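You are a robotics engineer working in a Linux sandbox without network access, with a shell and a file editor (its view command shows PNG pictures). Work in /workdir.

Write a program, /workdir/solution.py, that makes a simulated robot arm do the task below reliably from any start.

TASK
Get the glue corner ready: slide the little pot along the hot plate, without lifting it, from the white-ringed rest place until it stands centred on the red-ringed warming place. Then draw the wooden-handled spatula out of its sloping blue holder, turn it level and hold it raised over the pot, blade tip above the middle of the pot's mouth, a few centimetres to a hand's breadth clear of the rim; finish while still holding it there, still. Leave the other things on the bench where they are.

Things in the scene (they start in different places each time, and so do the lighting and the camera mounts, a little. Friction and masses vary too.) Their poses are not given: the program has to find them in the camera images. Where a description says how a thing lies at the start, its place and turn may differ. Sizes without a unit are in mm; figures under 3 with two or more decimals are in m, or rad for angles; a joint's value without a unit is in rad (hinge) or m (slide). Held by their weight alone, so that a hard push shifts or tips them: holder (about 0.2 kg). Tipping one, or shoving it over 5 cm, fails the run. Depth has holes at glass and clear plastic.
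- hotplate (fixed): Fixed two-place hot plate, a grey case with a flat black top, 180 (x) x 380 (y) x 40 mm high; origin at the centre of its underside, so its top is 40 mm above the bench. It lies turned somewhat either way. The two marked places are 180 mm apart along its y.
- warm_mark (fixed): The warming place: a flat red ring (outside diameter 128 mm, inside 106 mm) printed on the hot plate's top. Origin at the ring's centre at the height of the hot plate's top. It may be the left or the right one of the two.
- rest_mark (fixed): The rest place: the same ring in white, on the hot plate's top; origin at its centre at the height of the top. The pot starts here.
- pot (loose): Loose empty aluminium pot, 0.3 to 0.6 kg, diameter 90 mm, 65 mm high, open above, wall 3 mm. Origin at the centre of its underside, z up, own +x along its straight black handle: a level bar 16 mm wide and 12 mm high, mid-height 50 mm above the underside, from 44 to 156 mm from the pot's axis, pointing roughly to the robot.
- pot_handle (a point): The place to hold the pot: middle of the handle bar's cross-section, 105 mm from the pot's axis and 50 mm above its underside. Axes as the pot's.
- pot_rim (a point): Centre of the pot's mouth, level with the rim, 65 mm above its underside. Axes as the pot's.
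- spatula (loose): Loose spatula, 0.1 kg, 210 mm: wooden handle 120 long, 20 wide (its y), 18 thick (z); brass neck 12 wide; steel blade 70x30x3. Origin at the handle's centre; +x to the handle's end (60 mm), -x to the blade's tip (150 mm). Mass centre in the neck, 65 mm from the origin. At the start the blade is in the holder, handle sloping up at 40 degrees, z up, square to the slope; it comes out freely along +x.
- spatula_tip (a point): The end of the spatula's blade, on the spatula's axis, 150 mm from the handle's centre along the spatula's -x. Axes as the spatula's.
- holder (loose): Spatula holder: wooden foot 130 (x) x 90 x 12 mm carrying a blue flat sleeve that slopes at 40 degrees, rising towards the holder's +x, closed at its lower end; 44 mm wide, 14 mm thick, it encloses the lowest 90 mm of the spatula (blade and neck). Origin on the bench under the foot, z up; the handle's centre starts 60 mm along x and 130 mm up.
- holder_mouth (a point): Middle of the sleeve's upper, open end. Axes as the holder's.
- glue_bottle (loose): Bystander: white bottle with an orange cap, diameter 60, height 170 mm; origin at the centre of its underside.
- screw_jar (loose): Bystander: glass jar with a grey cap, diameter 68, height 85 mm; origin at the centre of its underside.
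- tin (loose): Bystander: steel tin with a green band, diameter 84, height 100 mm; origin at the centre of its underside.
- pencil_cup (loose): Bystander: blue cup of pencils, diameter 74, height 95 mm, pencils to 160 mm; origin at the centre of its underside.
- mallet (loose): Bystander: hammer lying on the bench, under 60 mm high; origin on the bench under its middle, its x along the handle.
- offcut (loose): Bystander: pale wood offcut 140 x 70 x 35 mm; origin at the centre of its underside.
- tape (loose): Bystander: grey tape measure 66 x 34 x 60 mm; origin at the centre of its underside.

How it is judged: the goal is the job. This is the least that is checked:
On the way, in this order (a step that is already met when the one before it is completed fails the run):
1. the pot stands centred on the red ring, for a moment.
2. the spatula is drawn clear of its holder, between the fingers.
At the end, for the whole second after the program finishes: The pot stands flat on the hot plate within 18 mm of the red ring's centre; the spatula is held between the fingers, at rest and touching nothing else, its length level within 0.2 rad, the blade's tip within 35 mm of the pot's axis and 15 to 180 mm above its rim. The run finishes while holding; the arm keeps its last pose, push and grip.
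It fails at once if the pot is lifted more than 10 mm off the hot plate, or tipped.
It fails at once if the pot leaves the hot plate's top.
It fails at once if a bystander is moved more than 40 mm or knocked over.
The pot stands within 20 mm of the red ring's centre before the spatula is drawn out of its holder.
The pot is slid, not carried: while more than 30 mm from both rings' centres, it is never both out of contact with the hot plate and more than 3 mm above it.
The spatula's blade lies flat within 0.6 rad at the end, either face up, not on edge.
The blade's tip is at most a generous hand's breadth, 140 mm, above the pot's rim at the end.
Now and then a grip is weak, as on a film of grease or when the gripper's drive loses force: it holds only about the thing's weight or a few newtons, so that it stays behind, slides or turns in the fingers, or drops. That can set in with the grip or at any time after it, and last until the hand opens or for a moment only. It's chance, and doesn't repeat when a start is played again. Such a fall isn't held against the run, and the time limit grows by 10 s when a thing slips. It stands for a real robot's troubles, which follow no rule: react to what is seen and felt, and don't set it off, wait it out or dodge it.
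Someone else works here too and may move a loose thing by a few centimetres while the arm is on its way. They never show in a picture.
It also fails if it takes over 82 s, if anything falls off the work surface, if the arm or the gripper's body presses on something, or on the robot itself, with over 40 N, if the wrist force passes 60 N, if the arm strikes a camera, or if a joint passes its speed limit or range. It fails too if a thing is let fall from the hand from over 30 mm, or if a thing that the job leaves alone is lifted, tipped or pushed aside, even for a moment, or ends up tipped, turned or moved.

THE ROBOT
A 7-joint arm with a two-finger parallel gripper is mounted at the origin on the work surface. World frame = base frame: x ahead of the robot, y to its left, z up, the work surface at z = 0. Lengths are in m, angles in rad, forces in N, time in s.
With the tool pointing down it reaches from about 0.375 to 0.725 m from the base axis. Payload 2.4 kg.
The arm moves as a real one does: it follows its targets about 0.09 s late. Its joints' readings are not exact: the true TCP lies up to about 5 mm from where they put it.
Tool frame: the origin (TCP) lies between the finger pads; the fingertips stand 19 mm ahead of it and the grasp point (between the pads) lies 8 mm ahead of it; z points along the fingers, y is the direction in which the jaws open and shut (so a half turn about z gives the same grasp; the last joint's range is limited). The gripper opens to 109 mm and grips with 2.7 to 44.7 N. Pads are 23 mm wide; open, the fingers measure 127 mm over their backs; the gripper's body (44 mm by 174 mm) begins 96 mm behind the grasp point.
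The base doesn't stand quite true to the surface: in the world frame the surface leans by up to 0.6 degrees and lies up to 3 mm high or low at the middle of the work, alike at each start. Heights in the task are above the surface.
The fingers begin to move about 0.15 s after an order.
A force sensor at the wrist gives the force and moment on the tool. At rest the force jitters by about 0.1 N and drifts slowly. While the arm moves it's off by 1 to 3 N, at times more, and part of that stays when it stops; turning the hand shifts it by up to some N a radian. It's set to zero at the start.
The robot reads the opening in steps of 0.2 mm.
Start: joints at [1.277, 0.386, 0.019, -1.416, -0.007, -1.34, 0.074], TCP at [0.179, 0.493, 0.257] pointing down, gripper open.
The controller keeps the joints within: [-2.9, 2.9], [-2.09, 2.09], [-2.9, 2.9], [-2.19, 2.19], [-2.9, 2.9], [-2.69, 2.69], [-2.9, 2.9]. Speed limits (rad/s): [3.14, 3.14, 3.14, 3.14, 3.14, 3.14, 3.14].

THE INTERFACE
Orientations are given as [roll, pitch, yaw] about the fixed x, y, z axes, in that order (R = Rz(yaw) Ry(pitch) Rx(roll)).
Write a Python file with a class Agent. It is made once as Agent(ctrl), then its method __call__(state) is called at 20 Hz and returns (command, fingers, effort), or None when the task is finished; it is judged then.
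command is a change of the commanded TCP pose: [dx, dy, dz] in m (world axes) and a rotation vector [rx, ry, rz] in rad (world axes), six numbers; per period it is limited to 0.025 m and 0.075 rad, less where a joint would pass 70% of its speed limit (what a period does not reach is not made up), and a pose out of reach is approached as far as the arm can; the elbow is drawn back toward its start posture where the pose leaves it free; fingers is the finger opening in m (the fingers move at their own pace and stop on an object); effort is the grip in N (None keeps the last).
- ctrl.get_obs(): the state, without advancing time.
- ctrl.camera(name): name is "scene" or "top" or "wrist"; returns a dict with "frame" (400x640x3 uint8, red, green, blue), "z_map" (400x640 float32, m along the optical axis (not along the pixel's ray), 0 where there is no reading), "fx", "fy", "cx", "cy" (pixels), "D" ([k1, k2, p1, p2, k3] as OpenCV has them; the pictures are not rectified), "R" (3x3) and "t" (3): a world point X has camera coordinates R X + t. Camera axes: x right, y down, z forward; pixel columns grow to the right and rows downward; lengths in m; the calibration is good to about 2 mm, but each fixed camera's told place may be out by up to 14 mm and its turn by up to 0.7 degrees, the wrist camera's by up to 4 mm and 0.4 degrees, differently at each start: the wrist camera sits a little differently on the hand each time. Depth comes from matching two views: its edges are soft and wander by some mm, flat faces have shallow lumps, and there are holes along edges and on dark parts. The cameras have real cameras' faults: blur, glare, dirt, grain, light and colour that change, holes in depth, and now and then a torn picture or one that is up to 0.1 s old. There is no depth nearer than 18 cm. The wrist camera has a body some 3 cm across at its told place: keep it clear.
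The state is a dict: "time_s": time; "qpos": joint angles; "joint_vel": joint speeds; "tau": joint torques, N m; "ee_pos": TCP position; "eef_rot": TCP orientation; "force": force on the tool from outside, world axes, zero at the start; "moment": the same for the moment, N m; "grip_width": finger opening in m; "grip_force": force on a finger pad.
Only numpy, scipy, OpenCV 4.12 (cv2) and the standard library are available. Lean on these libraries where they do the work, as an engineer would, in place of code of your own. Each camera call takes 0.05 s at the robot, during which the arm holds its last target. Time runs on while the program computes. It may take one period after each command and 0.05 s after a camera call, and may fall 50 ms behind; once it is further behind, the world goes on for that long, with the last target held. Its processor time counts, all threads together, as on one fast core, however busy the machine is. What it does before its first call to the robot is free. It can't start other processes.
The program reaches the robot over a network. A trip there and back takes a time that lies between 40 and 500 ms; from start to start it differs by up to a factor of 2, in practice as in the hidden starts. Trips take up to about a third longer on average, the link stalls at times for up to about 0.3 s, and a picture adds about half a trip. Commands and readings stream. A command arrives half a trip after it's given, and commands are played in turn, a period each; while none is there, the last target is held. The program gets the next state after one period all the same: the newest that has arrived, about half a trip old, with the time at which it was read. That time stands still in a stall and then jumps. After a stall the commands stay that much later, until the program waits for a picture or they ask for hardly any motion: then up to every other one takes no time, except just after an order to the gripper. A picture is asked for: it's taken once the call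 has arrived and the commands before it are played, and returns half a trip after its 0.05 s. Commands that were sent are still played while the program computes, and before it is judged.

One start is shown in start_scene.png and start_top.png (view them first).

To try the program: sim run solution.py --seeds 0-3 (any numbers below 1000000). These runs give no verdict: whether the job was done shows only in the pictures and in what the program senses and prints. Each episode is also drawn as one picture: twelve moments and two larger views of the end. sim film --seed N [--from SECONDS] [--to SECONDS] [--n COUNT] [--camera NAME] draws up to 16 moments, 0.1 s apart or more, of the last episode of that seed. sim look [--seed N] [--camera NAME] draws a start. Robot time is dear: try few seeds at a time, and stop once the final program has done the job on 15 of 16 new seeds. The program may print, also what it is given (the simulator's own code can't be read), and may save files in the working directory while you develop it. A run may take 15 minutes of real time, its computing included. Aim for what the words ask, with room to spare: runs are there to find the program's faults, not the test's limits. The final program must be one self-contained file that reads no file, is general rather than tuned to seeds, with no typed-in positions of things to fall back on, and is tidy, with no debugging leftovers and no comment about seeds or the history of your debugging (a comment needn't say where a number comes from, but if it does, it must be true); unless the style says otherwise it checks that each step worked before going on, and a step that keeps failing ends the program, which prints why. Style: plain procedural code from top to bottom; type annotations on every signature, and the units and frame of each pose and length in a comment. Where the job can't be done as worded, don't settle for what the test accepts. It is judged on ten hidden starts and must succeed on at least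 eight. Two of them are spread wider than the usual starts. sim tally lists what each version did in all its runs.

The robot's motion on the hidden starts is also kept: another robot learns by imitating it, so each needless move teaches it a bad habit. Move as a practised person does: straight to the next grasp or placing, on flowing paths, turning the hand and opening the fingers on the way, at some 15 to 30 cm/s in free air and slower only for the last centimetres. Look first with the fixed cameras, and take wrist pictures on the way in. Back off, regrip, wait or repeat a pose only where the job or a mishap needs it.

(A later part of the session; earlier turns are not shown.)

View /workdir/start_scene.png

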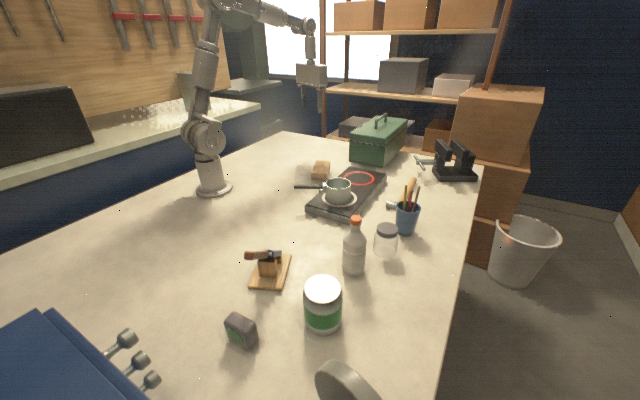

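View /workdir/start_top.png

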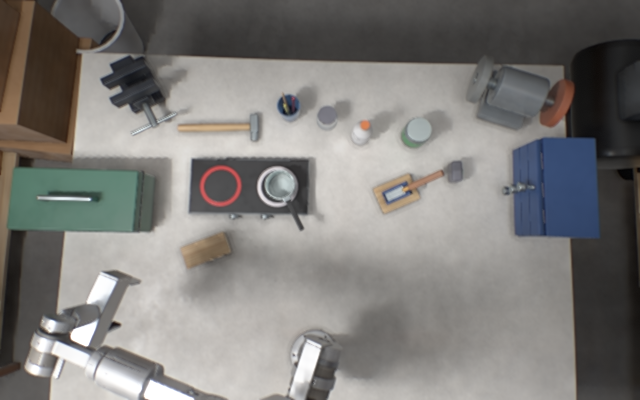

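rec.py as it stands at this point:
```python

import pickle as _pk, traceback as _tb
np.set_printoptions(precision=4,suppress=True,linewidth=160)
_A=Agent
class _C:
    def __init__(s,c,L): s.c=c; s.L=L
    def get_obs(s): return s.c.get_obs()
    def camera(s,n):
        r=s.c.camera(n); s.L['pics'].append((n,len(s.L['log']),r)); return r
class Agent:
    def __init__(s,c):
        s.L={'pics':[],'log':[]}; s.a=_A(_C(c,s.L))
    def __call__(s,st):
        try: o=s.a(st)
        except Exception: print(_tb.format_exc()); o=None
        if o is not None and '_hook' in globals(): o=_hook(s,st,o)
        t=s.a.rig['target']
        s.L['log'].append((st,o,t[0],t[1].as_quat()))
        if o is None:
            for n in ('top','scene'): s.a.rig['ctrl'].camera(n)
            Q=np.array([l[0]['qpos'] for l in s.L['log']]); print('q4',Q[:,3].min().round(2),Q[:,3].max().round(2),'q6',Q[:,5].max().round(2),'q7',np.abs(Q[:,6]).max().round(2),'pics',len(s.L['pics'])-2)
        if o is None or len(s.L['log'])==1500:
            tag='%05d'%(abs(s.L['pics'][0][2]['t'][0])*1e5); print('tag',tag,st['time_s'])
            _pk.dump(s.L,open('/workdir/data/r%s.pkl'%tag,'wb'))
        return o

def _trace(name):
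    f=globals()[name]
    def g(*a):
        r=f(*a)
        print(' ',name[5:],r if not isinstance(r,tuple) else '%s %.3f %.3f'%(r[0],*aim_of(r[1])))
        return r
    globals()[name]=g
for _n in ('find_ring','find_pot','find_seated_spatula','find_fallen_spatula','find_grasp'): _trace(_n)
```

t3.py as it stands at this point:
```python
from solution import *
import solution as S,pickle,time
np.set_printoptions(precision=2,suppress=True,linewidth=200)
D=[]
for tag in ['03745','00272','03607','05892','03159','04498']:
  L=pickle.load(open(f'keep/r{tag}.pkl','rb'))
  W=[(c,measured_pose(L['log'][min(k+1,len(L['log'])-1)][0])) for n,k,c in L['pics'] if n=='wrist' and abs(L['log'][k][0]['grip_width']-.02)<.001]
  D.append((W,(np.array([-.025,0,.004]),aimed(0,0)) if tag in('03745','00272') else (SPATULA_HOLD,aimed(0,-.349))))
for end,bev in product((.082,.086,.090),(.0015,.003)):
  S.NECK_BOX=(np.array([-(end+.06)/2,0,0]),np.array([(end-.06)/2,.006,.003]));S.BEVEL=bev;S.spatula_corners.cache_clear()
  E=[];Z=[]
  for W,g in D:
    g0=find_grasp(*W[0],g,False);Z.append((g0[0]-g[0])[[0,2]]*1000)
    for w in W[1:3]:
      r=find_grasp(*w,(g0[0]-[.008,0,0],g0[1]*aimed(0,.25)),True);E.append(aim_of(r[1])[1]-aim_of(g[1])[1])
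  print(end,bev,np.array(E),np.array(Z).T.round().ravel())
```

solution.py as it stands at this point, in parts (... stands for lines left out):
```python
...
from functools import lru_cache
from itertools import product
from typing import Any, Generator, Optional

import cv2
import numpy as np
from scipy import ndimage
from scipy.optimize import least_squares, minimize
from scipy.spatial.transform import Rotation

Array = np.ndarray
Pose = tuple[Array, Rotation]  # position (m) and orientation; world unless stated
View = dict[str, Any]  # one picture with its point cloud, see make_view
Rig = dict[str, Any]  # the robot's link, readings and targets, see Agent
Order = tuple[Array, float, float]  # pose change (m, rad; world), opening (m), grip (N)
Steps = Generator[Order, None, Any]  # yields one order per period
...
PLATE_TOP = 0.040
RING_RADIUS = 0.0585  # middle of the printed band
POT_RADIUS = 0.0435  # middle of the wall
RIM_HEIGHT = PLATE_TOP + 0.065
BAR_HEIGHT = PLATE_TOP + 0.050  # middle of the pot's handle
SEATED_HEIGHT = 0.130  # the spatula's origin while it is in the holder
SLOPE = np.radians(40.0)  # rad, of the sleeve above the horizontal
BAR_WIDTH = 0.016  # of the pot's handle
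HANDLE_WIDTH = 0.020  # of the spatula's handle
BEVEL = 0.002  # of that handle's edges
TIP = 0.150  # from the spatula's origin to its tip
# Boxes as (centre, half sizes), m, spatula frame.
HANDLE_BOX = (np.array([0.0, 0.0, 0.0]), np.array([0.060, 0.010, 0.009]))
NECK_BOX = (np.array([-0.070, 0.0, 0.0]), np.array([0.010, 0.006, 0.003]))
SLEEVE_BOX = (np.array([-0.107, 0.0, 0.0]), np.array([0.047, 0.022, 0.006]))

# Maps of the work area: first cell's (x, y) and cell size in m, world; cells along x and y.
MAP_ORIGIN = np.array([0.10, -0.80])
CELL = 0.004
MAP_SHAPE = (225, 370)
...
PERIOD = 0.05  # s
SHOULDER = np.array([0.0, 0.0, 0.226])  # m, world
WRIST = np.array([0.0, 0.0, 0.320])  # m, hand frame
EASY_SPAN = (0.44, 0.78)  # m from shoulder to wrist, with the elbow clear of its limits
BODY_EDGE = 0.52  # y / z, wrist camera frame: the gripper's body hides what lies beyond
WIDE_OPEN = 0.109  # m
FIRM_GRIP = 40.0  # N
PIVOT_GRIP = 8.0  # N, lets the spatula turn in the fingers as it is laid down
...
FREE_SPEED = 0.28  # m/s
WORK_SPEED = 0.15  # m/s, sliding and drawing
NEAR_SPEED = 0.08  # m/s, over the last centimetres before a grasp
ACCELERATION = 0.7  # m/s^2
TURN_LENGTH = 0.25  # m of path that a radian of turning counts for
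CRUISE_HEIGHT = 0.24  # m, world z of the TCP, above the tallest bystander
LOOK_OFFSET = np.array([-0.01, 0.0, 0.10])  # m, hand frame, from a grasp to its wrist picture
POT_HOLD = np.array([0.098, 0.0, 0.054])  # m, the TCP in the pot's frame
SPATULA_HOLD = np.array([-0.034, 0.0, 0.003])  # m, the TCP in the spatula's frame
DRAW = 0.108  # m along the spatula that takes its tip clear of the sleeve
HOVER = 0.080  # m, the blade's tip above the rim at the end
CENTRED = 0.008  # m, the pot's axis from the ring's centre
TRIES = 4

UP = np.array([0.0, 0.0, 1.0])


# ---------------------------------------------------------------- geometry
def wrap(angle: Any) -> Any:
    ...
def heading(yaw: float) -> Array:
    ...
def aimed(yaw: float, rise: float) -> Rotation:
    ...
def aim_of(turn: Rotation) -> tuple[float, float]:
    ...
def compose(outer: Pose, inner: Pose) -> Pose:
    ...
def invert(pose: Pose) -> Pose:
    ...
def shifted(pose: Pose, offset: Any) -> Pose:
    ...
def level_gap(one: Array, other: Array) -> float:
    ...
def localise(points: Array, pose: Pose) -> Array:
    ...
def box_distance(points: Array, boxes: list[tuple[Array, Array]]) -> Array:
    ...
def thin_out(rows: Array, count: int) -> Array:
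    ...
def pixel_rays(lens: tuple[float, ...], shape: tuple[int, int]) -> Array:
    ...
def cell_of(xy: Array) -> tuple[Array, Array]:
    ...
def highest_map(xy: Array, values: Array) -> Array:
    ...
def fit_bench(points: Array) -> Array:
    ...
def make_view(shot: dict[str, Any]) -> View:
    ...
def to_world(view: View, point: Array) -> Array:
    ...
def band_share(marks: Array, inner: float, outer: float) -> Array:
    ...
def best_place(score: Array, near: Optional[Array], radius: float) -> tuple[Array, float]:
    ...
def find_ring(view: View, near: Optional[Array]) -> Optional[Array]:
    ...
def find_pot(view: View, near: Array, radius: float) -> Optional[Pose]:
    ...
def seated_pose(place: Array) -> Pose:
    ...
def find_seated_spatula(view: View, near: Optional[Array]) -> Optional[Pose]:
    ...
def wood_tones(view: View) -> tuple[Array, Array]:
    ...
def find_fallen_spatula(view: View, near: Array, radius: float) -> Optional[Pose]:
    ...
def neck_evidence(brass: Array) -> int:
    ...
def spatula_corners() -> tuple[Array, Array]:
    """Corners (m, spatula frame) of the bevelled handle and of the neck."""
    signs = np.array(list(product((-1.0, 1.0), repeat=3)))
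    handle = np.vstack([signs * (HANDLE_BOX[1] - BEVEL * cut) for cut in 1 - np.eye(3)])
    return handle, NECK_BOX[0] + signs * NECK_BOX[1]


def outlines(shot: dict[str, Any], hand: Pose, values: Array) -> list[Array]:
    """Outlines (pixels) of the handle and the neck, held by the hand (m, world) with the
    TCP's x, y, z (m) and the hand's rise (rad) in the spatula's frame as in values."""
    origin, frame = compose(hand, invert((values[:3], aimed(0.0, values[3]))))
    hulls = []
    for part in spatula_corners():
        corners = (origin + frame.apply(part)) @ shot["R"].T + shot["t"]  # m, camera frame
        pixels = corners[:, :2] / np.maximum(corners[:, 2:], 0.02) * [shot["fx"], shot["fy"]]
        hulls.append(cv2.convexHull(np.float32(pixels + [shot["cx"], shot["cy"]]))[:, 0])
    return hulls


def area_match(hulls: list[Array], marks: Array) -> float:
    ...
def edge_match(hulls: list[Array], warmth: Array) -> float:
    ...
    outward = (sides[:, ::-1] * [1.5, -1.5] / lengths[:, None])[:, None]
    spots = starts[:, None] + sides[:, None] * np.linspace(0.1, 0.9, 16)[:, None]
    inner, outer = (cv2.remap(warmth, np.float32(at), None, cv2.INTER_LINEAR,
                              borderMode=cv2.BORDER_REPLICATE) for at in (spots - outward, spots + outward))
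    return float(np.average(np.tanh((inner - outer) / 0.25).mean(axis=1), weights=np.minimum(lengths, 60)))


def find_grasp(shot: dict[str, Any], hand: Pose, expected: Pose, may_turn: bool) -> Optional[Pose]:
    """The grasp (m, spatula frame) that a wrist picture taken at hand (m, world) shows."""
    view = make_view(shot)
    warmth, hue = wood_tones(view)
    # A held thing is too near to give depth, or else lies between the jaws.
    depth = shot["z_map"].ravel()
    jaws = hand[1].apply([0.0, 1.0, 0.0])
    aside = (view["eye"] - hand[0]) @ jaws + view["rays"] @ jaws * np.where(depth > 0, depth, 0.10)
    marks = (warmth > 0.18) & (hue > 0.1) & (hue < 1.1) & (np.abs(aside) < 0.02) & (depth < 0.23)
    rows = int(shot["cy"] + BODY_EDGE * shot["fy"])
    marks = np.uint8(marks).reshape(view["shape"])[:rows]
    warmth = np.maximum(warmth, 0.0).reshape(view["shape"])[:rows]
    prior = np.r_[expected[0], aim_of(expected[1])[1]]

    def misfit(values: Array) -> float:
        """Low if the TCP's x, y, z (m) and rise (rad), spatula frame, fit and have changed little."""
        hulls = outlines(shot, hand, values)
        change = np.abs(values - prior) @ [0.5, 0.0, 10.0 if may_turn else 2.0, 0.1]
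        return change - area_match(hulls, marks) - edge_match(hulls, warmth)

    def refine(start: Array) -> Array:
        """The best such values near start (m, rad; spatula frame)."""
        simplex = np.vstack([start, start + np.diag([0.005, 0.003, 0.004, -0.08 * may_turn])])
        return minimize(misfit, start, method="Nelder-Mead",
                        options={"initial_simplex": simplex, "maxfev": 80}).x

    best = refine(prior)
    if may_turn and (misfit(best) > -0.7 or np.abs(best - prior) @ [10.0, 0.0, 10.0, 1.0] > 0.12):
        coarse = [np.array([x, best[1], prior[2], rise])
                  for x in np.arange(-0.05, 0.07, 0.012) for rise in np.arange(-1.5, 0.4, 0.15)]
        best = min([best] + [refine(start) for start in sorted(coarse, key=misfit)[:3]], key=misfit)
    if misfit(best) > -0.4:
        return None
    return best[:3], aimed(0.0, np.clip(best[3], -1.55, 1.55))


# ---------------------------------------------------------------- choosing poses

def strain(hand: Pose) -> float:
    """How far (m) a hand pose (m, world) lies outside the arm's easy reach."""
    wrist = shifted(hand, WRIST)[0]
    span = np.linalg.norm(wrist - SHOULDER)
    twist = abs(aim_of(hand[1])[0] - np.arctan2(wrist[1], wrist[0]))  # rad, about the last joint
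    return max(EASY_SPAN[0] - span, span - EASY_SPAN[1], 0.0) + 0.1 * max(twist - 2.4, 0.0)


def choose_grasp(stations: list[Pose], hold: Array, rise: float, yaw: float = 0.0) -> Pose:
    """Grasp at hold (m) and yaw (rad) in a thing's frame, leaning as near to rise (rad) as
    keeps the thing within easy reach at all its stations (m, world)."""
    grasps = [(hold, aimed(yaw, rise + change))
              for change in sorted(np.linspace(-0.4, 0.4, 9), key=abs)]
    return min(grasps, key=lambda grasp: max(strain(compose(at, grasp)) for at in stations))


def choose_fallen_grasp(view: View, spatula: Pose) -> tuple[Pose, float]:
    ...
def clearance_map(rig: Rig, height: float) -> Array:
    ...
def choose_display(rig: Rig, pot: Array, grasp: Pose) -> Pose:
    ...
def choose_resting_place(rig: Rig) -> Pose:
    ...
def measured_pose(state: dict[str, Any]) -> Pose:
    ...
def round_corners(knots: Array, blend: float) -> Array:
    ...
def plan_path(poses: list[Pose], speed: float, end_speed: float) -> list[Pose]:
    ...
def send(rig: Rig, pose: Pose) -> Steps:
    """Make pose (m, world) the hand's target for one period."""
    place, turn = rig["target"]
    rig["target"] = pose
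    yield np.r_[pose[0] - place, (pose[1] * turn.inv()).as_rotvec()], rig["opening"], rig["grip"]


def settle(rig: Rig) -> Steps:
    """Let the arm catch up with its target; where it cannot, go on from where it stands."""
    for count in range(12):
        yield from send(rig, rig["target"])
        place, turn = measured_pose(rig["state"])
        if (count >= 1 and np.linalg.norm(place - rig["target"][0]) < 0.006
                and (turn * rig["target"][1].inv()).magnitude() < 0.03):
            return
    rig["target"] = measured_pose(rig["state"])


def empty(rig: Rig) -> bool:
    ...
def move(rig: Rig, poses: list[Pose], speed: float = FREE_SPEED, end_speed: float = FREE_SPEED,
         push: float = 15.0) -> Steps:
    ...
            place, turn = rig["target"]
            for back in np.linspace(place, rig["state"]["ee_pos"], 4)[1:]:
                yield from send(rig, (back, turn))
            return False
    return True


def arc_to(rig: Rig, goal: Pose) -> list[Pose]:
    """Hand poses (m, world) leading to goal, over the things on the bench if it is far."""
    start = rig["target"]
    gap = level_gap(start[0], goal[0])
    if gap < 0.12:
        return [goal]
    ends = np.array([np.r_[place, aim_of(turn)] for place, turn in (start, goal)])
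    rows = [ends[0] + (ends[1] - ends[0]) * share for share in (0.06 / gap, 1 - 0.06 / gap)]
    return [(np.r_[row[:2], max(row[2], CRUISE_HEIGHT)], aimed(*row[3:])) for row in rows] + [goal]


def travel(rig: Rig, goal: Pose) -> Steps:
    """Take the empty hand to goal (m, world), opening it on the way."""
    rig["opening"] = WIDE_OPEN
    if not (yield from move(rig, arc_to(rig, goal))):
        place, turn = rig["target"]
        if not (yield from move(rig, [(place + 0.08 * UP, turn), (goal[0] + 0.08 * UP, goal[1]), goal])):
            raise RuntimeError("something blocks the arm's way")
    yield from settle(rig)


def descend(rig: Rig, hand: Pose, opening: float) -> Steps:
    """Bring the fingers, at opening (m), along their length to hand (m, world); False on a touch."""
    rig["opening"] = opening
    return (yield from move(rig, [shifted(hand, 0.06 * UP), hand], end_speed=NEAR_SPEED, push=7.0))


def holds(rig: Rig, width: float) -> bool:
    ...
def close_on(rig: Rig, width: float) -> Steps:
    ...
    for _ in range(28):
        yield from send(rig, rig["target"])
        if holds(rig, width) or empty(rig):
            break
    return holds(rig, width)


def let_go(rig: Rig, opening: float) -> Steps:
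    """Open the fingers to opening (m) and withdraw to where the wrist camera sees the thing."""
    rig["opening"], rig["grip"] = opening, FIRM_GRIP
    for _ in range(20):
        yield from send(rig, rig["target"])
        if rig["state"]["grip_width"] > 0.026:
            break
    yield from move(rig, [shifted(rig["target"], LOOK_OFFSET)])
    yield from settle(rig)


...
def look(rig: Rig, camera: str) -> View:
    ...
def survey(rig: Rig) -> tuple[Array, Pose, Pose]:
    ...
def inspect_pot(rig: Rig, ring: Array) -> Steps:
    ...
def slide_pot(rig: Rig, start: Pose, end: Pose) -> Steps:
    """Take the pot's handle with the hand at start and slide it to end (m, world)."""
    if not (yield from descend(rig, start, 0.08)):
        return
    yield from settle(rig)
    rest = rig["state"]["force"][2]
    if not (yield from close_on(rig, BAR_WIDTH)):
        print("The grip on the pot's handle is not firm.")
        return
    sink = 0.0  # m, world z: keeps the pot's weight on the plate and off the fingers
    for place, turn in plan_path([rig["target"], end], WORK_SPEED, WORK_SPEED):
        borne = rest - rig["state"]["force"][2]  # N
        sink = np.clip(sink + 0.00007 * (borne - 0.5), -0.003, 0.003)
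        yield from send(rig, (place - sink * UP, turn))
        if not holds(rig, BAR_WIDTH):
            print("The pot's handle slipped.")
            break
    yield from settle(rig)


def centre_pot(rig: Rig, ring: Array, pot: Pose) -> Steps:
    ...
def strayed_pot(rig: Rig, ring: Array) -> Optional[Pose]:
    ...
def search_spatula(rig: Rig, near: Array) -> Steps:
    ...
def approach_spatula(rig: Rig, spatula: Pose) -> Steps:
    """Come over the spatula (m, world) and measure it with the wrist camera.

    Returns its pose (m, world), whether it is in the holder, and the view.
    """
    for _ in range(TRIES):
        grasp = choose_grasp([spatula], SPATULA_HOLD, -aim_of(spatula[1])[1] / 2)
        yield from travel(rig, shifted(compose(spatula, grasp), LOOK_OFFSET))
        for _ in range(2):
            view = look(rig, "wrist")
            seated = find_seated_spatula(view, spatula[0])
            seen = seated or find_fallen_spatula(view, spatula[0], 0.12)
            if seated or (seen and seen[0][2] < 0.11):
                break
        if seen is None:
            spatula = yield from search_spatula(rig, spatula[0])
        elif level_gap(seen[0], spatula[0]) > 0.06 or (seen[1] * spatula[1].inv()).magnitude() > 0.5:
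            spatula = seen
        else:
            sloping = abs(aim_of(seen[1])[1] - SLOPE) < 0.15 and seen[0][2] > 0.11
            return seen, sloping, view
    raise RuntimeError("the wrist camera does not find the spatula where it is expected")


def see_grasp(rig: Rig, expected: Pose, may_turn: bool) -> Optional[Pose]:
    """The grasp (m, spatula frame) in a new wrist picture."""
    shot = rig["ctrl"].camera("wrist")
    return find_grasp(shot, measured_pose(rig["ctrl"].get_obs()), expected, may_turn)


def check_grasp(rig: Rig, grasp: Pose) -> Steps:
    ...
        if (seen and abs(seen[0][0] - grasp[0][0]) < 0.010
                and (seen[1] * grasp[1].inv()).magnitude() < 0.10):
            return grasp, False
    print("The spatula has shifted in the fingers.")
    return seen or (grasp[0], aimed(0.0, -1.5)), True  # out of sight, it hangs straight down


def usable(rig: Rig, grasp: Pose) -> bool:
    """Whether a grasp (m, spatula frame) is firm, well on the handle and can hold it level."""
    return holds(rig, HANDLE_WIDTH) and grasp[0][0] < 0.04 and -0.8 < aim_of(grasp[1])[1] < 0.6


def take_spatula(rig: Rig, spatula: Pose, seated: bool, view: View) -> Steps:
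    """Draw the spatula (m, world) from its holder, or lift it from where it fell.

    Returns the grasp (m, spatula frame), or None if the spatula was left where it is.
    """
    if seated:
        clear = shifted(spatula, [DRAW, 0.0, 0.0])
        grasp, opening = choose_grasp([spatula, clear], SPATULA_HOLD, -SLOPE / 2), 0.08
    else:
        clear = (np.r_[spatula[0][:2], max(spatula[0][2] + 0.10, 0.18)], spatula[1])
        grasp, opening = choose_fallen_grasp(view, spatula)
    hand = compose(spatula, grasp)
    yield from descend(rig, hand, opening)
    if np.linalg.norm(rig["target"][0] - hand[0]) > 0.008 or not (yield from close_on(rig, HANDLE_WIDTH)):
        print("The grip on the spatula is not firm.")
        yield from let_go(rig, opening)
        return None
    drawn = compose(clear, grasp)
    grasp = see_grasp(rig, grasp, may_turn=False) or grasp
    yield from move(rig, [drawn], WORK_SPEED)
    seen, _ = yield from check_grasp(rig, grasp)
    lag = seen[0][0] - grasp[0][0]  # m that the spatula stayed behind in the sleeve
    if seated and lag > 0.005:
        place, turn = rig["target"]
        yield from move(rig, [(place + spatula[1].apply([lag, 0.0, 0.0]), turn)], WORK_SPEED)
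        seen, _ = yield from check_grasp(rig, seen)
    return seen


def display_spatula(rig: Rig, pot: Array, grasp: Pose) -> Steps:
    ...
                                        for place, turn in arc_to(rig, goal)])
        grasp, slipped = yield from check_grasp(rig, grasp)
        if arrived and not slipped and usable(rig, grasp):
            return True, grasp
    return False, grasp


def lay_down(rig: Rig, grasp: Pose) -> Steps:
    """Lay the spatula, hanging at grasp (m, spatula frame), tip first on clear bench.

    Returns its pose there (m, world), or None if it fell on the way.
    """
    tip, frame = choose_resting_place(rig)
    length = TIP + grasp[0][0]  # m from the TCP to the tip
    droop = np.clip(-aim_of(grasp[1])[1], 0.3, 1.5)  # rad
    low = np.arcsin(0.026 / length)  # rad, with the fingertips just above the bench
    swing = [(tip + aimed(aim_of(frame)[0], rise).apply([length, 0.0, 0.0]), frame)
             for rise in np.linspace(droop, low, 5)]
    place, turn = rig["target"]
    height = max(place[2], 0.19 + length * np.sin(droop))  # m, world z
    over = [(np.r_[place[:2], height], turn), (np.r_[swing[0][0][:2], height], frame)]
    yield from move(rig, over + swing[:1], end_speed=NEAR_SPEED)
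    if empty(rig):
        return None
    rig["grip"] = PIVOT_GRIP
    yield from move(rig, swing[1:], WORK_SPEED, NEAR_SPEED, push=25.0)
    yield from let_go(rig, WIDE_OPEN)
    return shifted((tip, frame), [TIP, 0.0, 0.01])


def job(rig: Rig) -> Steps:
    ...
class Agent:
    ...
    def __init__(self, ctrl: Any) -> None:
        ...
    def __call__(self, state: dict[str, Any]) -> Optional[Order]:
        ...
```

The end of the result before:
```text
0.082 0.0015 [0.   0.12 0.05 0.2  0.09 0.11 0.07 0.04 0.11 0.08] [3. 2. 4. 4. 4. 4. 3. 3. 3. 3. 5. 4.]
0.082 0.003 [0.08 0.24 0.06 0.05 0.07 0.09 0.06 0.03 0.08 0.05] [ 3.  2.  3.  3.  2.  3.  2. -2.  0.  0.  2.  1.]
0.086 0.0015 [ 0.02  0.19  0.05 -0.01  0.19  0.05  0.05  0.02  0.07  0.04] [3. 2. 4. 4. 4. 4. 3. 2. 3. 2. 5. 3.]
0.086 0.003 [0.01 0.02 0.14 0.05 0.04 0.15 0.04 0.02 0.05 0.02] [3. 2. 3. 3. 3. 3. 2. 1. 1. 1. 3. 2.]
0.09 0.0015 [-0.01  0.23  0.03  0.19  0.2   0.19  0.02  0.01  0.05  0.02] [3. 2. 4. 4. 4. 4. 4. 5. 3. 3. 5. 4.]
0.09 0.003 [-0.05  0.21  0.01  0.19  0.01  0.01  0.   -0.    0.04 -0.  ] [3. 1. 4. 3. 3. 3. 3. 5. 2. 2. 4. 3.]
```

```bash
cd /workdir; python3 - <<'E'
s=open('solution.py').read()
def rep(a,b):
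    global s
    assert a in s,a
    s=s.replace(a,b)
def between(a,b,t):
    global s
    i=s.index(a);j=s.index(b,i);s=s[:i]+t+s[j:]
rep("BEVEL = 0.002","BEVEL = 0.003")
rep("NECK_BOX = (np.array([-0.070, 0.0, 0.0]), np.array([0.010, 0.006, 0.003]))","NECK_BOX = (np.array([-0.0745, 0.0, 0.0]), np.array([0.0145, 0.006, 0.003]))")
between("def find_grasp","# ---------------------------------------------------------------- choosing",'''def make_closeup(shot: dict[str, Any], hand: Pose) -> View:
    """Pick out what may be the held spatula in a wrist picture taken at hand (m, world)."""
    view = make_view(shot)
    warmth, hue = wood_tones(view)
    # A held thing is too near to give depth, or else lies between the jaws.
    depth = shot["z_map"].ravel()
    jaws = hand[1].apply([0.0, 1.0, 0.0])
    aside = (view["eye"] - hand[0]) @ jaws + view["rays"] @ jaws * np.where(depth > 0, depth, 0.10)
    marks = (warmth > 0.18) & (hue > 0.1) & (hue < 1.1) & (np.abs(aside) < 0.02) & (depth < 0.23)
    rows = int(shot["cy"] + BODY_EDGE * shot["fy"])
    return {"shot": shot, "hand": hand, "marks": np.uint8(marks).reshape(view["shape"])[:rows],
            "warmth": np.maximum(warmth, 0.0).reshape(view["shape"])[:rows]}


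def grasp_misfit(values: Array, closeup: View, prior: Array) -> float:
    """Low if a grasp's values (m, rad; spatula frame) fit the close-up and lie near prior."""
    hulls = outlines(closeup, values)
    return (np.abs(values - prior) @ [0.3, 2.0, 6.0, 0.03]
            - area_match(hulls, closeup["marks"]) - edge_match(hulls, closeup["warmth"]))


def refine_grasp(closeup: View, expected: Pose) -> Optional[Pose]:
    """The grasp (m, spatula frame) in a close-up, if it is near expected and not turned from it."""
    prior = grasp_values(expected)
    simplex = np.vstack([prior, prior + np.diag([0.005, 0.003, 0.004, 0.0])])
    fit = minimize(grasp_misfit, prior, (closeup, prior), method="Nelder-Mead",
                   options={"initial_simplex": simplex, "maxfev": 70})
    return (fit.x[:3], expected[1]) if fit.fun < -0.5 else None


def search_grasp(closeup: View, last: Pose) -> Optional[Pose]:
    """The grasp (m, spatula frame) in a close-up, however far it has slid or turned from last."""
    prior = grasp_values(last)
    bounds = [(-0.06, 0.07), (prior[1] - 0.002, prior[1] + 0.002), (-0.015, 0.025), (-1.55, 0.4)]
    fit = differential_evolution(grasp_misfit, bounds, (closeup, prior), popsize=10, maxiter=22,
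                                 recombination=0.9, tol=0.002, polish=False, seed=0)
    return (fit.x[:3], aimed(0.0, fit.x[3])) if fit.fun < -0.4 else None


def end_row(closeup: View, grasp: Pose) -> float:
    """Picture row of the handle's end for a grasp (m, spatula frame); a slip moves it most."""
    return float(outlines(closeup, grasp_values(grasp))[0][:, 1].min())


''')
between("def outlines","    hulls = []",'''def grasp_values(grasp: Pose) -> Array:
    """A grasp as the TCP's x, y, z (m) and the hand's rise (rad) in the spatula's frame."""
    return np.r_[grasp[0], aim_of(grasp[1])[1]]


def outlines(closeup: View, values: Array) -> list[Array]:
    """Outlines (pixels) of the handle and the neck for a grasp's values (m, rad; spatula frame)."""
    shot = closeup["shot"]
    origin, frame = compose(closeup["hand"], invert((values[:3], aimed(0.0, values[3]))))
''')
rep("import least_squares, minimize","import differential_evolution, least_squares, minimize")
rep('''    simplex = np.vstack([prior, prior + np.diag([0.005, 0.003, 0.004, 0.0])])
    fit = minimize(grasp_misfit, prior, (closeup, prior), method="Nelder-Mead",
                   options={"initial_simplex": simplex, "maxfev": 70})
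    return (fit.x[:3], expected[1])''','''    simplex = np.vstack([prior[:3], prior[:3] + np.diag([0.005, 0.003, 0.004])])
    fit = minimize(lambda place: grasp_misfit(np.r_[place, prior[3]], closeup, prior), prior[:3],
                   method="Nelder-Mead", options={"initial_simplex": simplex, "maxfev": 70})
    return (fit.x, expected[1])''')
between("def see_grasp","def usable",'''def look_at_hand(rig: Rig) -> View:
    """Take a close-up of what the fingers hold."""
    shot = rig["ctrl"].camera("wrist")
    return make_closeup(shot, measured_pose(rig["ctrl"].get_obs()))


def check_grasp(rig: Rig, grasp: Pose) -> Steps:
    """Look at the held spatula; returns the grasp (m, spatula frame) and whether it slipped."""
    for _ in range(2):
        if empty(rig):
            return grasp, True
        closeup = look_at_hand(rig)
        seen = refine_grasp(closeup, grasp)
        yield from send(rig, rig["target"])
        if seen and abs(end_row(closeup, seen) - end_row(closeup, grasp)) < 7:
            return grasp, False
    print("The spatula has shifted in the fingers.")
    hanging = (grasp[0], aimed(0.0, -1.5))  # what it does when it is out of the camera's sight
    return search_grasp(closeup, grasp) or hanging, True


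''')
between("def take_spatula","def lay_down",'''def draw(rig: Rig, end: Pose) -> Steps:
    """Draw the spatula by moving the hand straight to end (m, world). If the grip fails while
    the blade is still well inside the sleeve, pushes it back and returns False."""
    start = rig["target"]
    for pose in plan_path([start, end], WORK_SPEED, WORK_SPEED):
        yield from send(rig, pose)
        if not holds(rig, HANDLE_WIDTH) and np.linalg.norm(pose[0] - start[0]) < 0.07:
            yield from move(rig, [shifted(start, [0.004, 0.0, 0.0])], NEAR_SPEED, push=4.0)
            return False
    return True


def take_spatula(rig: Rig, spatula: Pose, seated: bool, view: View) -> Steps:
    """Draw the spatula (m, world) from its holder, or lift it from where it fell.

    Returns the grasp (m, spatula frame), or None if the spatula stayed behind.
    """
    if seated:
        clear = shifted(spatula, [DRAW, 0.0, 0.0])
        grasp, opening = choose_grasp([spatula, clear], SPATULA_HOLD, -SLOPE / 3), 0.08
    else:
        clear = (np.r_[spatula[0][:2], max(spatula[0][2] + 0.10, 0.18)], spatula[1])
        grasp, opening = choose_fallen_grasp(view, spatula)
    start, end = compose(spatula, grasp), compose(clear, grasp)  # the hand, m, world
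    yield from descend(rig, start, opening)
    taken = np.linalg.norm(rig["target"][0] - start[0]) < 0.008 and (yield from close_on(rig, HANDLE_WIDTH))
    if taken:
        grasp = refine_grasp(look_at_hand(rig), grasp) or grasp
        taken = yield from (draw(rig, end) if seated else move(rig, [end]))
    if taken:
        yield from settle(rig)
        seen, _ = yield from check_grasp(rig, grasp)
        lag = seen[0][0] - grasp[0][0]  # m that the spatula stayed behind
        if seated and lag > 0.005:
            yield from move(rig, [(end[0] + spatula[1].apply([lag, 0.0, 0.0]), end[1])], WORK_SPEED)
            yield from settle(rig)
            seen, _ = yield from check_grasp(rig, seen)
        if not empty(rig):
            return seen
    print("The fingers did not keep hold of the spatula.")
    yield from let_go(rig, opening)
    return None


def display_spatula(rig: Rig, pot: Array, grasp: Pose) -> Steps:
    """Carry the spatula level over the pot (m, world), making up for a passing slip.

    Returns whether it is seen to be held there, and the latest grasp (m, spatula frame).
    """
    for _ in range(3):
        if not usable(rig, grasp):
            break
        goal = compose(choose_display(rig, pot, grasp), (grasp[0] * [1.0, 0.0, 1.0], grasp[1]))
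        rise = aim_of(goal[1])[1]
        level = [within_reach((place, aimed(aim_of(turn)[0], rise))) for place, turn in arc_to(rig, goal)]
        yield from move(rig, level + [goal])
        yield from settle(rig)
        grasp, slipped = yield from check_grasp(rig, grasp)
        if stands_at(rig, goal) and not slipped and usable(rig, grasp):
            return True, grasp
    return False, grasp


''')
rep('''yield from move(rig, [shifted(start, [0.004, 0.0, 0.0])], NEAR_SPEED, push=4.0)''','''yield from move(rig, [(0.85 * start[0] + 0.15 * pose[0], start[1])], NEAR_SPEED, push=4.0)''')
rep("SPATULA_HOLD, -aim_of(spatula[1])[1] / 2)","SPATULA_HOLD, -aim_of(spatula[1])[1] / 3)")
between("def settle","def empty",'''def stands_at(rig: Rig, pose: Pose) -> bool:
    """Whether the readings put the hand at pose (m, world)."""
    place, turn = measured_pose(rig["state"])
    return np.linalg.norm(place - pose[0]) < 0.006 and (turn * pose[1].inv()).magnitude() < 0.03


def settle(rig: Rig) -> Steps:
    """Let the arm catch up with its target; where it cannot, go on from where it stands."""
    for count in range(20):
        yield from send(rig, rig["target"])
        if count >= 1 and stands_at(rig, rig["target"]):
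            return
    rig["target"] = measured_pose(rig["state"])


''')
between("def arc_to","def descend",'''def arc_to(rig: Rig, goal: Pose) -> list[Pose]:
    """Hand poses (m, world) to pass on the way to goal, so as to go over the things between."""
    start = rig["target"]
    gap = level_gap(start[0], goal[0])
    if gap < 0.08:
        return []
    climb = min(0.06 / gap, 0.4)  # share of the way spent in rising, and again in sinking
    ends = np.array([np.r_[place, aim_of(turn)] for place, turn in (start, goal)])
    rows = [ends[0] + (ends[1] - ends[0]) * share for share in (climb, 1 - climb)]
    return [(np.r_[row[:2], max(row[2], CRUISE_HEIGHT)], aimed(*row[3:])) for row in rows]


def travel(rig: Rig, goal: Pose) -> Steps:
    """Take the empty hand to goal (m, world), opening it on the way."""
    rig["opening"] = WIDE_OPEN
    if not (yield from move(rig, [within_reach(pose) for pose in arc_to(rig, goal)] + [goal])):
        higher = [(place + 0.08 * UP, turn) for place, turn in (rig["target"], goal)]
        if not (yield from move(rig, higher + [goal], push=25.0)):
            raise RuntimeError("something blocks the arm's way")
    yield from settle(rig)


''')
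rep("def choose_grasp(",'''def within_reach(hand: Pose) -> Pose:
    """A hand pose (m, world) moved level, towards or away from the base, into easy reach."""
    wrist = shifted(hand, WRIST)[0] - SHOULDER
    out = np.hypot(*wrist[:2])
    least, most = np.sqrt(np.maximum(np.square(EASY_SPAN) - wrist[2] ** 2, 0.0))
    return hand[0] + np.r_[wrist[:2], 0.0] * (np.clip(out, least, most) / out - 1.0), hand[1]


def choose_grasp(''')
between("def holds","def let_go",'''def touches(rig: Rig, width: float) -> bool:
    """Whether the fingers press on something of the given width (m)."""
    return abs(rig["state"]["grip_width"] - width) < 0.003 and rig["state"]["grip_force"] > 0.3


def holds(rig: Rig, width: float) -> bool:
    """Whether the fingers press firmly on something of the given width (m)."""
    return touches(rig, width) and rig["state"]["grip_force"] > 0.5 * FIRM_GRIP


def open_to(rig: Rig, opening: float) -> Steps:
    """Order an opening (m) and wait until the pads have left the handle."""
    rig["opening"], rig["grip"] = opening, FIRM_GRIP
    for _ in range(20):
        yield from send(rig, rig["target"])
        if rig["state"]["grip_width"] > 0.026 and rig["state"]["grip_force"] < 0.3:
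            return


def close_on(rig: Rig, width: float) -> Steps:
    """Close the fingers, anew if they grip weakly; returns whether they hold that width (m)."""
    for again in (False, True):
        if again:
            print("The grip is weak.")
            yield from open_to(rig, 0.035)
        rig["opening"], rig["grip"] = 0.0, FIRM_GRIP
        for _ in range(26):
            yield from send(rig, rig["target"])
            if holds(rig, width):
                return True
        if not touches(rig, width):
            break
    return False


''')
between('''    rig["opening"], rig["grip"] = opening, FIRM_GRIP
    for _ in range(20):
        yield from send(rig, rig["target"])
        if rig["state"]["grip_width"] > 0.026:''',"    yield from move(rig, [shifted(rig","    yield from open_to(rig, opening)\n")
rep('''        if not holds(rig, BAR_WIDTH):
            print("The pot's handle slipped.")''','''        if not touches(rig, BAR_WIDTH) or np.linalg.norm(rig["state"]["force"]) > 25.0:
            print("The pot does not follow the hand.")''')
rep("CENTRED = 0.008","CENTRED = 0.010")
open('solution.py','w').write(s)
r=open('rec.py').read().replace("'find_grasp'","'refine_grasp','search_grasp'").replace("name[5:]","name").replace("'find_ring','find_pot',","")
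open('rec.py','w').write(r)
E
cat > t3.py <<'E'
from solution import *
import solution as S,pickle,time
np.set_printoptions(precision=3,suppress=True,linewidth=200)
for tag in ['03745','00272','03607','05892','03159','04498']:
  L=pickle.load(open(f'keep/r{tag}.pkl','rb'))
  W=[make_closeup(c,measured_pose(L['log'][min(k+1,len(L['log'])-1)][0])) for n,k,c in L['pics'] if n=='wrist' and abs(L['log'][k][0]['grip_width']-.02)<.001]
  g=(np.array([-.025,0,.004]),aimed(0,0)) if tag in('03745','00272') else (SPATULA_HOLD,aimed(0,-.349))
  g0=refine_grasp(W[0],g)
  for w in W[1:3]:
      t=time.process_time();a=refine_grasp(w,g0);t1=time.process_time()
      wrong=(g0[0]-[.008,0,0],g0[1]*aimed(0,.25))
      r=search_grasp(w,wrong);t2=time.process_time();b=refine_grasp(w,wrong)
      print(tag,np.array([end_row(w,a)-end_row(w,g0),end_row(w,b)-end_row(w,wrong),grasp_misfit(grasp_values(a),w,grasp_values(a))]),grasp_values(r)-grasp_values(g0),round(t1-t,3),round(t2-t1,3))
E
OPENBLAS_NUM_THREADS=1 python3 t3.py && cat solution.py rec.py > dev.py && rm data/r*.pkl && sim run dev.py --seeds 9-16
```

```text
03745 [-1.781  4.265 -1.635] [-0.001  0.    -0.002 -0.036] 0.014 0.183
00272 [-1.532  4.853 -1.212] [-0.002  0.     0.     0.137] 0.015 0.202
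03607 [ 1.91  -9.064 -1.225] [0.001 0.001 0.    0.008] 0.012 0.161
03607 [ 1.183 18.729 -1.126] [ 0.001 -0.     0.001 -0.005] 0.014 0.203
05892 [-1.262 13.683 -1.365] [-0.001 -0.002  0.     0.006] 0.014 0.202
05892 [-1.629  3.665 -1.355] [-0.    -0.002  0.001  0.006] 0.015 0.205
03159 [-2.444  3.599 -1.496] [-0.001  0.     0.     0.005] 0.014 0.179
03159 [ 1.507  1.783 -1.538] [-0.001  0.    -0.    -0.001] 0.014 0.197
04498 [ 0.908 15.471 -1.418] [ 0.001 -0.     0.003  0.039] 0.014 0.168
04498 [ 0.129  2.753 -1.494] [ 0.    -0.001  0.001  0.006] 0.015 0.194
seed 9: ran (16.31 s, 0.08 s of it while the program computed)
  peaks (forces smoothed over 0.04 s; joint_speed as a share of its limit): {'wrist_N': 3.08, 'joint_speed': 0.58}
  printed:
      find_seated_spatula [ 0.5992 -0.2699  0.1347] -0.644 0.698
    The pot stands 5 mm from the red ring's centre.
      find_seated_spatula [ 0.5815 -0.2693  0.1287] -0.610 0.698
      refine_grasp [-0.0309  0.0016  0.006 ] 0.000 -0.233
      refine_grasp [-0.0301  0.0018  0.0061] 0.000 -0.233
      refine_grasp [-0.0305  0.0014  0.0072] 0.000 -0.233
    The spatula is held level over the pot.
    q4 -1.83 -0.72 q6 -0.35 q7 1.16 pics 8
    tag 02343 14.7083
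seed 10: ran (18.47 s, 0.06 s of it while the program computed)
  peaks (forces smoothed over 0.04 s; joint_speed as a share of its limit): {'wrist_N': 5.86, 'joint_speed': 0.61}
  printed:
      find_seated_spatula [ 0.5257 -0.3355  0.127 ] -0.426 0.698
    The pot stands 1 mm from the red ring's centre.
      find_seated_spatula [ 0.5223 -0.3417  0.1241] -0.470 0.698
      refine_grasp [-0.0325 -0.0031  0.004 ] 0.000 -0.233
      refine_grasp [-0.0325 -0.0032  0.004 ] 0.000 -0.233
      refine_grasp [-0.0323 -0.0034  0.0045] 0.000 -0.233
    The spatula is held level over the pot.
    q4 -1.89 -0.85 q6 -0.34 q7 1.2 pics 8
    tag 01907 16.925
seed 11: ran (16.92 s, 0.1 s of it while the program computed)
  peaks (forces smoothed over 0.04 s; joint_speed as a share of its limit): {'wrist_N': 2.15, 'joint_speed': 0.52}
  printed:
      find_seated_spatula [ 0.6206 -0.1815  0.1348] 0.396 0.698
    The pot stands 5 mm from the red ring's centre.
      find_seated_spatula [ 0.6296 -0.1866  0.124 ] 0.310 0.698
      refine_grasp [-0.0324  0.0016  0.004 ] 0.000 -0.233
      refine_grasp [-0.033   0.0007  0.004 ] 0.000 -0.233
      refine_grasp [-0.0332 -0.0006  0.0026] 0.000 -0.233
    The spatula is held level over the pot.
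    q4 -2.0 -0.77 q6 -0.6 q7 1.18 pics 8
    tag 01738 15.3583
seed 12: ran (18.06 s, 0.09 s of it while the program computed)
  peaks (forces smoothed over 0.04 s; joint_speed as a share of its limit): {'wrist_N': 4.22, 'joint_speed': 0.59}
  printed:
      find_seated_spatula [ 0.5712 -0.2634  0.1293] -0.215 0.698
    The pot stands 2 mm from the red ring's centre.
      find_seated_spatula [ 0.5644 -0.2757  0.1311] -0.242 0.698
      refine_grasp [-0.0313  0.      0.0048] 0.000 -0.233
      refine_grasp [-0.0306  0.0001  0.0046] 0.000 -0.233
      refine_grasp [-0.0309 -0.0005  0.0045] 0.000 -0.233
    The spatula is held level over the pot.
    q4 -1.91 -0.82 q6 -0.39 q7 1.24 pics 8
    tag 01401 16.4833
seed 13: ran (18.1 s, 0.07 s of it while the program computed)
  peaks (forces smoothed over 0.04 s; joint_speed as a share of its limit): {'wrist_N': 3.95, 'joint_speed': 0.6}
  printed:
      find_seated_spatula [ 0.6054 -0.2846  0.1429] -0.495 0.698
    The pot stands 2 mm from the red ring's centre.
      find_seated_spatula [ 0.5839 -0.2918  0.1286] -0.429 0.698
      refine_grasp [-0.0313  0.0023  0.0045] 0.000 -0.233
      refine_grasp [-0.031   0.0024  0.0048] 0.000 -0.233
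      refine_grasp [-0.0309  0.0024  0.0055] 0.000 -0.233
    The spatula is held level over the pot.
    q4 -1.9 -0.84 q6 -0.36 q7 1.11 pics 8
    tag 00018 16.45
seed 14: ran (16.49 s, 0.07 s of it while the program computed)
  peaks (forces smoothed over 0.04 s; joint_speed as a share of its limit): {'wrist_N': 2.35, 'joint_speed': 0.6}
  printed:
      find_seated_spatula [ 0.4923 -0.3005  0.138 ] -0.481 0.698
    The pot stands 4 mm from the red ring's centre.
      find_seated_spatula [ 0.4795 -0.3137  0.1261] -0.511 0.698
      refine_grasp [-0.0333  0.0014  0.0033] 0.000 -0.333
      refine_grasp [-0.0334  0.0014  0.0033] 0.000 -0.333
      refine_grasp [-0.0333  0.0011  0.0037] 0.000 -0.333
    The spatula is held level over the pot.
    q4 -1.99 -0.78 q6 -0.43 q7 0.9 pics 8
    tag 00930 14.925
seed 15: ran (17.13 s, 0.07 s of it while the program computed)
  peaks (forces smoothed over 0.04 s; joint_speed as a share of its limit): {'wrist_N': 2.88, 'joint_speed': 0.58}
  printed:
      find_seated_spatula [ 0.6315 -0.2271  0.1356] -0.391 0.698
    The pot stands 1 mm from the red ring's centre.
      find_seated_spatula [ 0.6212 -0.231   0.129 ] -0.438 0.698
      refine_grasp [-0.0324 -0.0044  0.0046] 0.000 -0.233
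      refine_grasp [-0.0325 -0.0041  0.0046] 0.000 -0.233
      refine_grasp [-0.0326 -0.0048  0.005 ] 0.000 -0.233
    The spatula is held level over the pot.
    q4 -2.01 -0.84 q6 -0.37 q7 1.02 pics 8
    tag 01427 15.5833
seed 16: ran (18.41 s, 0.08 s of it while the program computed)
  peaks (forces smoothed over 0.04 s; joint_speed as a share of its limit): {'wrist_N': 4.4, 'joint_speed': 0.59}
  printed:
      find_seated_spatula [ 0.5813 -0.1999  0.1419] 0.016 0.698
    The pot stands 3 mm from the red ring's centre.
      find_seated_spatula [ 0.5823 -0.1817  0.1289] 0.015 0.698
      refine_grasp [-0.031  -0.0006  0.0047] 0.000 -0.233
      refine_grasp [-0.0311 -0.0006  0.0049] 0.000 -0.233
      refine_grasp [-0.0322 -0.0008  0.0039] 0.000 -0.233
    The spatula is held level over the pot.
    q4 -1.88 -0.76 q6 -0.41 q7 1.0 pics 8
    tag 02431 16.8583
seed 9 drawn, picture: /workdir/pics/film_24_9.png
seed 10 drawn, picture: /workdir/pics/film_24_10.png
seed 11 drawn, picture: /workdir/pics/film_24_11.png
seed 12 drawn, picture: /workdir/pics/film_24_12.png
seed 13 drawn, picture: /workdir/pics/film_24_13.png
seed 14 drawn, picture: /workdir/pics/film_24_14.png
seed 15 drawn, picture: /workdir/pics/film_24_15.png
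seed 16 drawn, picture: /workdir/pics/film_24_16.png
8 run
```

```bash
cd /workdir; cp data/r*.pkl keep/; cat > ed.py <<'E'
s=open('solution.py').read()
def rep(a,b):
    global s
    assert a in s,a
    s=s.replace(a,b)
def between(a,b,t):
    global s
    i=s.index(a);j=s.index(b,i);s=s[:i]+t+s[j:]
def save(): open('solution.py','w').write(s)
E
python3 - <<'E'
from ed import *
between('''    aside = (view["eye"]''','def grasp_misfit','''    aside = (view["eye"] - hand[0]) @ jaws + view["rays"] @ jaws * np.where(depth > 0, depth, 0.11)
    marks = (warmth > 0.18) & (hue > 0.1) & (hue < 1.1) & (np.abs(aside) < 0.022) & (depth < 0.23)
    rows = int(shot["cy"] + BODY_EDGE * shot["fy"])
    marks, warmth, midline = (layer.reshape(view["shape"])[:rows]
                              for layer in (np.uint8(marks), np.maximum(warmth, 0.0), np.abs(aside) < 0.004))
    far_rows = np.sum(midline * np.where(shot["z_map"][:rows] > 0.19, 1, -1), axis=1)
    return {"shot": shot, "hand": hand, "marks": marks, "warmth": warmth,
            "end_row": np.cumsum(far_rows).argmax()}  # where the near thing begins


def end_row(hulls: list[Array]) -> float:
    """Picture row of the handle's end in its outlines (pixels); a slip moves it most."""
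    return float(hulls[0][:, 1].min())


''')
between("def end_row(closeup","# ---------------------------------------------------------------- choosing","")
rep('''[0.3, 2.0, 6.0, 0.03]
''','''[0.3, 2.0, 6.0, 0.03]
            + 0.01 * min(abs(end_row(hulls) - closeup["end_row"]), 25.0)
''')
between('''    for _ in range(2):
        if empty(rig):
            return grasp, True''',"def usable",'''    for _ in range(2):
        if empty(rig):
            return grasp, True
        closeup = look_at_hand(rig)
        expected = end_row(outlines(closeup, grasp_values(grasp)))
        yield from send(rig, rig["target"])
        if abs(closeup["end_row"] - expected) < SLIP_ROWS:
            return grasp, False
    seen = search_grasp(closeup, grasp)
    if seen and abs(end_row(outlines(closeup, grasp_values(seen))) - expected) < SLIP_ROWS:
        return grasp, False
    print("The spatula has shifted in the fingers.")
    return seen or (grasp[0], aimed(0.0, -1.5)), True  # out of sight, it hangs straight down


''')
rep("TRIES = 4","SLIP_ROWS = 7  # pixels that the handle's end must move in the wrist picture to count as a slip\nTRIES = 4")
save()
E
cat > t3.py <<'E'
from solution import *
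import pickle,glob
np.set_printoptions(precision=3,suppress=True,linewidth=200)
for f in sorted(glob.glob('keep/r*')):
  L=pickle.load(open(f,'rb'))
  W=[make_closeup(c,measured_pose(L['log'][min(k+1,len(L['log'])-1)][0])) for n,k,c in L['pics'] if n=='wrist' and abs(L['log'][k][0]['grip_width']-.02)<.001]
  r=aim_of(W[0]['hand'][1])[1]-SLOPE
  g0=refine_grasp(W[0],(SPATULA_HOLD if r<-.1 else np.array([-.025,0,.004]),aimed(0,r)))
  print(f,np.array([w['end_row']-end_row(outlines(w,grasp_values(g0))) for w in W]),grasp_values(search_grasp(W[-1],(g0[0]-[.008,0,0],g0[1]*aimed(0,.25))))-grasp_values(g0))
E
OPENBLAS_NUM_THREADS=1 python3 t3.py
cat > inj.py <<'E'

# test harness: fakes one mishap per episode, chosen by the start
_PLAN=@PLAN@
_R=Agent
class Agent(_R):
    n=None; over=False
    def __call__(s,st):
        mode=_PLAN.get('%05d'%(abs(s.L['pics'][0][2]['t'][0])*1e5)) if s.L['pics'] else None
        if mode and s.n is not None and not s.over and mode[3] and st['grip_force']>0.05 and st['grip_width']>0.015: st=dict(st,grip_force=40.)
        o=super().__call__(st)
        if o is None or mode is None or s.over: return o
        if s.n is None and abs(st['grip_width']-0.0197)<0.001 and st['grip_force']>20: s.n=0
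        if s.n is None: return o
        s.n+=1
        if o[1]>0: s.over=True; return o
        kind,a,b,_=mode
        if s.n==a: print('INJECT',mode,st['time_s'],st['ee_pos'])
        if a<=s.n<b: return (o[0],0.0,2.7) if kind=='weak' else (o[0],kind,2.7)
        return o
E
mk(){ cat solution.py rec.py > dev.py; sed "s/@PLAN@/$1/" inj.py >> dev.py; }
mk "{'02343':('weak',3,999,True),'01907':(0.026,50,58,False),'01738':('weak',4,999,False),'01401':(0.0204,42,45,True)}"; sim run dev.py --seeds 9-12
```

```text
keep/r00018.pkl [-1.776 -1.558 -1.738] [ 0.001 -0.     0.    -0.014]
keep/r00272.pkl [-1.49  -3.038] [-0.001  0.     0.004  0.036]
keep/r00930.pkl [-2.498 -2.692 -2.95 ] [ 0.    -0.001  0.001  0.016]
keep/r01401.pkl [-0.078 -0.246 -1.406] [ 0.    -0.001 -0.001 -0.009]
keep/r01427.pkl [-1.495 -2.469 -2.594] [-0.    -0.001 -0.    -0.039]
keep/r01738.pkl [-0.727 -3.058 -3.646] [-0.002 -0.002 -0.004 -0.045]
keep/r01907.pkl [-2.004 -1.976 -1.334] [ 0.    -0.    -0.001 -0.04 ]
keep/r02343.pkl [  -2.492 -108.666 -108.474] [ 0.001 -0.001  0.001 -0.012]
keep/r02431.pkl [-2.476 -3.444 -2.518] [-0.001 -0.    -0.001 -0.009]
keep/r03159.pkl [-2.561 -3.355 -5.235] [-0.001  0.     0.     0.006]
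keep/r03607.pkl [-1.592 -1.09  -0.608] [ 0.001 -0.     0.001  0.001]
keep/r03745.pkl [-2.481 -2.78 ] [-0.001  0.    -0.002 -0.044]
keep/r04498.pkl [-111.034   -2.702   -2.698] [ 0.    -0.001  0.002  0.013]
keep/r05892.pkl [-0.544 -3.172 -3.243 -1.587] [ 0.001 -0.001  0.001  0.   ]
seed 9: ran (32.68 s, 0.45 s of it while the program computed)
  peaks (forces smoothed over 0.04 s; joint_speed as a share of its limit): {'wrist_N': 3.08, 'joint_speed': 0.32}
  printed:
      find_seated_spatula [ 0.5992 -0.2699  0.1347] -0.644 0.698
    The pot stands 5 mm from the red ring's centre.
      find_seated_spatula [ 0.5815 -0.2693  0.1287] -0.610 0.698
      refine_grasp [-0.0311  0.0017  0.0059] 0.000 -0.233
    INJECT ('weak', 3, 999, True) 11.4417 [ 0.5596 -0.2529  0.109 ]
      search_grasp [0.0697 0.0008 0.0026] 0.000 -0.703
    The spatula has shifted in the fingers.
      search_grasp [ 0.0699 -0.0002  0.0016] 0.000 -0.719
    The spatula needs a new grip.
      find_seated_spatula None
      find_fallen_spatula [ 0.4798 -0.4268  0.0145] -0.786 0.073
      find_seated_spatula None
      find_fallen_spatula None
      find_seated_spatula None
      find_fallen_spatula None
      find_seated_spatula None
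      find_fallen_spatula [ 0.4841 -0.4324  0.0148] -0.804 0.067
      find_seated_spatula None
      find_fallen_spatula None
      find_seated_spatula None
      find_fallen_spatula None
      find_seated_spatula None
      find_fallen_spatula [ 0.4849 -0.4325  0.015 ] -0.783 0.070
      find_seated_spatula None
      find_fallen_spatula None
      find_seated_spatula None
      find_fallen_spatula None
      find_seated_spatula None
      find_fallen_spatula [ 0.485  -0.4319  0.0148] -0.803 0.067
    Stopped: the wrist camera does not find the spatula where it is expected.
    q4 -1.83 -0.98 q6 -0.35 q7 0.38 pics 20
    tag 02343 30.9583
seed 10: ran (25.19 s, 0.09 s of it while the program computed)
  peaks (forces smoothed over 0.04 s; joint_speed as a share of its limit): {'wrist_N': 5.91, 'joint_speed': 0.61}
  printed:
      find_seated_spatula [ 0.5257 -0.3355  0.127 ] -0.426 0.698
    The pot stands 1 mm from the red ring's centre.
      find_seated_spatula [ 0.5224 -0.3414  0.1242] -0.470 0.698
      refine_grasp [-0.033  -0.0032  0.0038] 0.000 -0.233
    INJECT (0.026, 50, 58, False) 14.9 [ 0.5722 -0.1987  0.2373]
    The spatula was lost.
      find_seated_spatula None
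      find_fallen_spatula [ 0.5696 -0.1055  0.0095] -1.225 0.070
      find_seated_spatula None
      find_fallen_spatula [ 0.5719 -0.1066  0.0105] -1.223 0.071
      refine_grasp [-0.0324 -0.0027  0.0161] 0.000 -0.035
    The spatula is held level over the pot.
    q4 -1.89 -0.85 q6 -0.34 q7 1.64 pics 13
    tag 01907 23.6417
seed 11: ran (21.56 s, 0.1 s of it while the program computed)
  peaks (forces smoothed over 0.04 s; joint_speed as a share of its limit): {'wrist_N': 5.18, 'joint_speed': 0.52}
  printed:
      find_seated_spatula [ 0.6206 -0.1815  0.1348] 0.396 0.698
    The pot stands 5 mm from the red ring's centre.
      find_seated_spatula [ 0.6296 -0.1866  0.124 ] 0.310 0.698
      refine_grasp [-0.0331  0.0017  0.0033] 0.000 -0.233
    INJECT ('weak', 4, 999, False) 11.975 [ 0.6034 -0.1947  0.1038]
    The fingers did not keep hold of the spatula.
      find_seated_spatula [ 0.631  -0.1904  0.1239] 0.302 0.698
      refine_grasp [-0.0319  0.0018  0.0038] 0.000 -0.233
    The spatula is held level over the pot.
    q4 -2.0 -0.78 q6 -0.59 q7 1.18 pics 11
    tag 01738 19.95
seed 12: ran (24.57 s, 0.1 s of it while the program computed)
  peaks (forces smoothed over 0.04 s; joint_speed as a share of its limit): {'wrist_N': 4.04, 'joint_speed': 0.59}
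  printed:
      find_seated_spatula [ 0.5712 -0.2634  0.1293] -0.215 0.698
    The pot stands 1 mm from the red ring's centre.
      find_seated_spatula [ 0.564  -0.2761  0.1311] -0.245 0.698
      refine_grasp [-0.0318 -0.      0.0052] 0.000 -0.233
    INJECT (0.0204, 42, 45, True) 14.5083 [ 0.6034 -0.2341  0.2236]
    The spatula was lost.
      find_seated_spatula None
      find_fallen_spatula [ 0.5601 -0.195   0.0177] -0.979 0.101
      find_seated_spatula None
      find_fallen_spatula [ 0.5598 -0.1972  0.0178] -0.982 0.095
      refine_grasp [-0.0332 -0.0004  0.0133] 0.000 -0.047
    The spatula is held level over the pot.
    q4 -1.91 -0.82 q6 -0.39 q7 1.4 pics 13
    tag 01401 23.025
seed 9 drawn, picture: /workdir/pics/film_28_9.png
seed 10 drawn, picture: /workdir/pics/film_28_10.png
seed 11 drawn, picture: /workdir/pics/film_28_11.png
seed 12 drawn, picture: /workdir/pics/film_28_12.png
4 run
```

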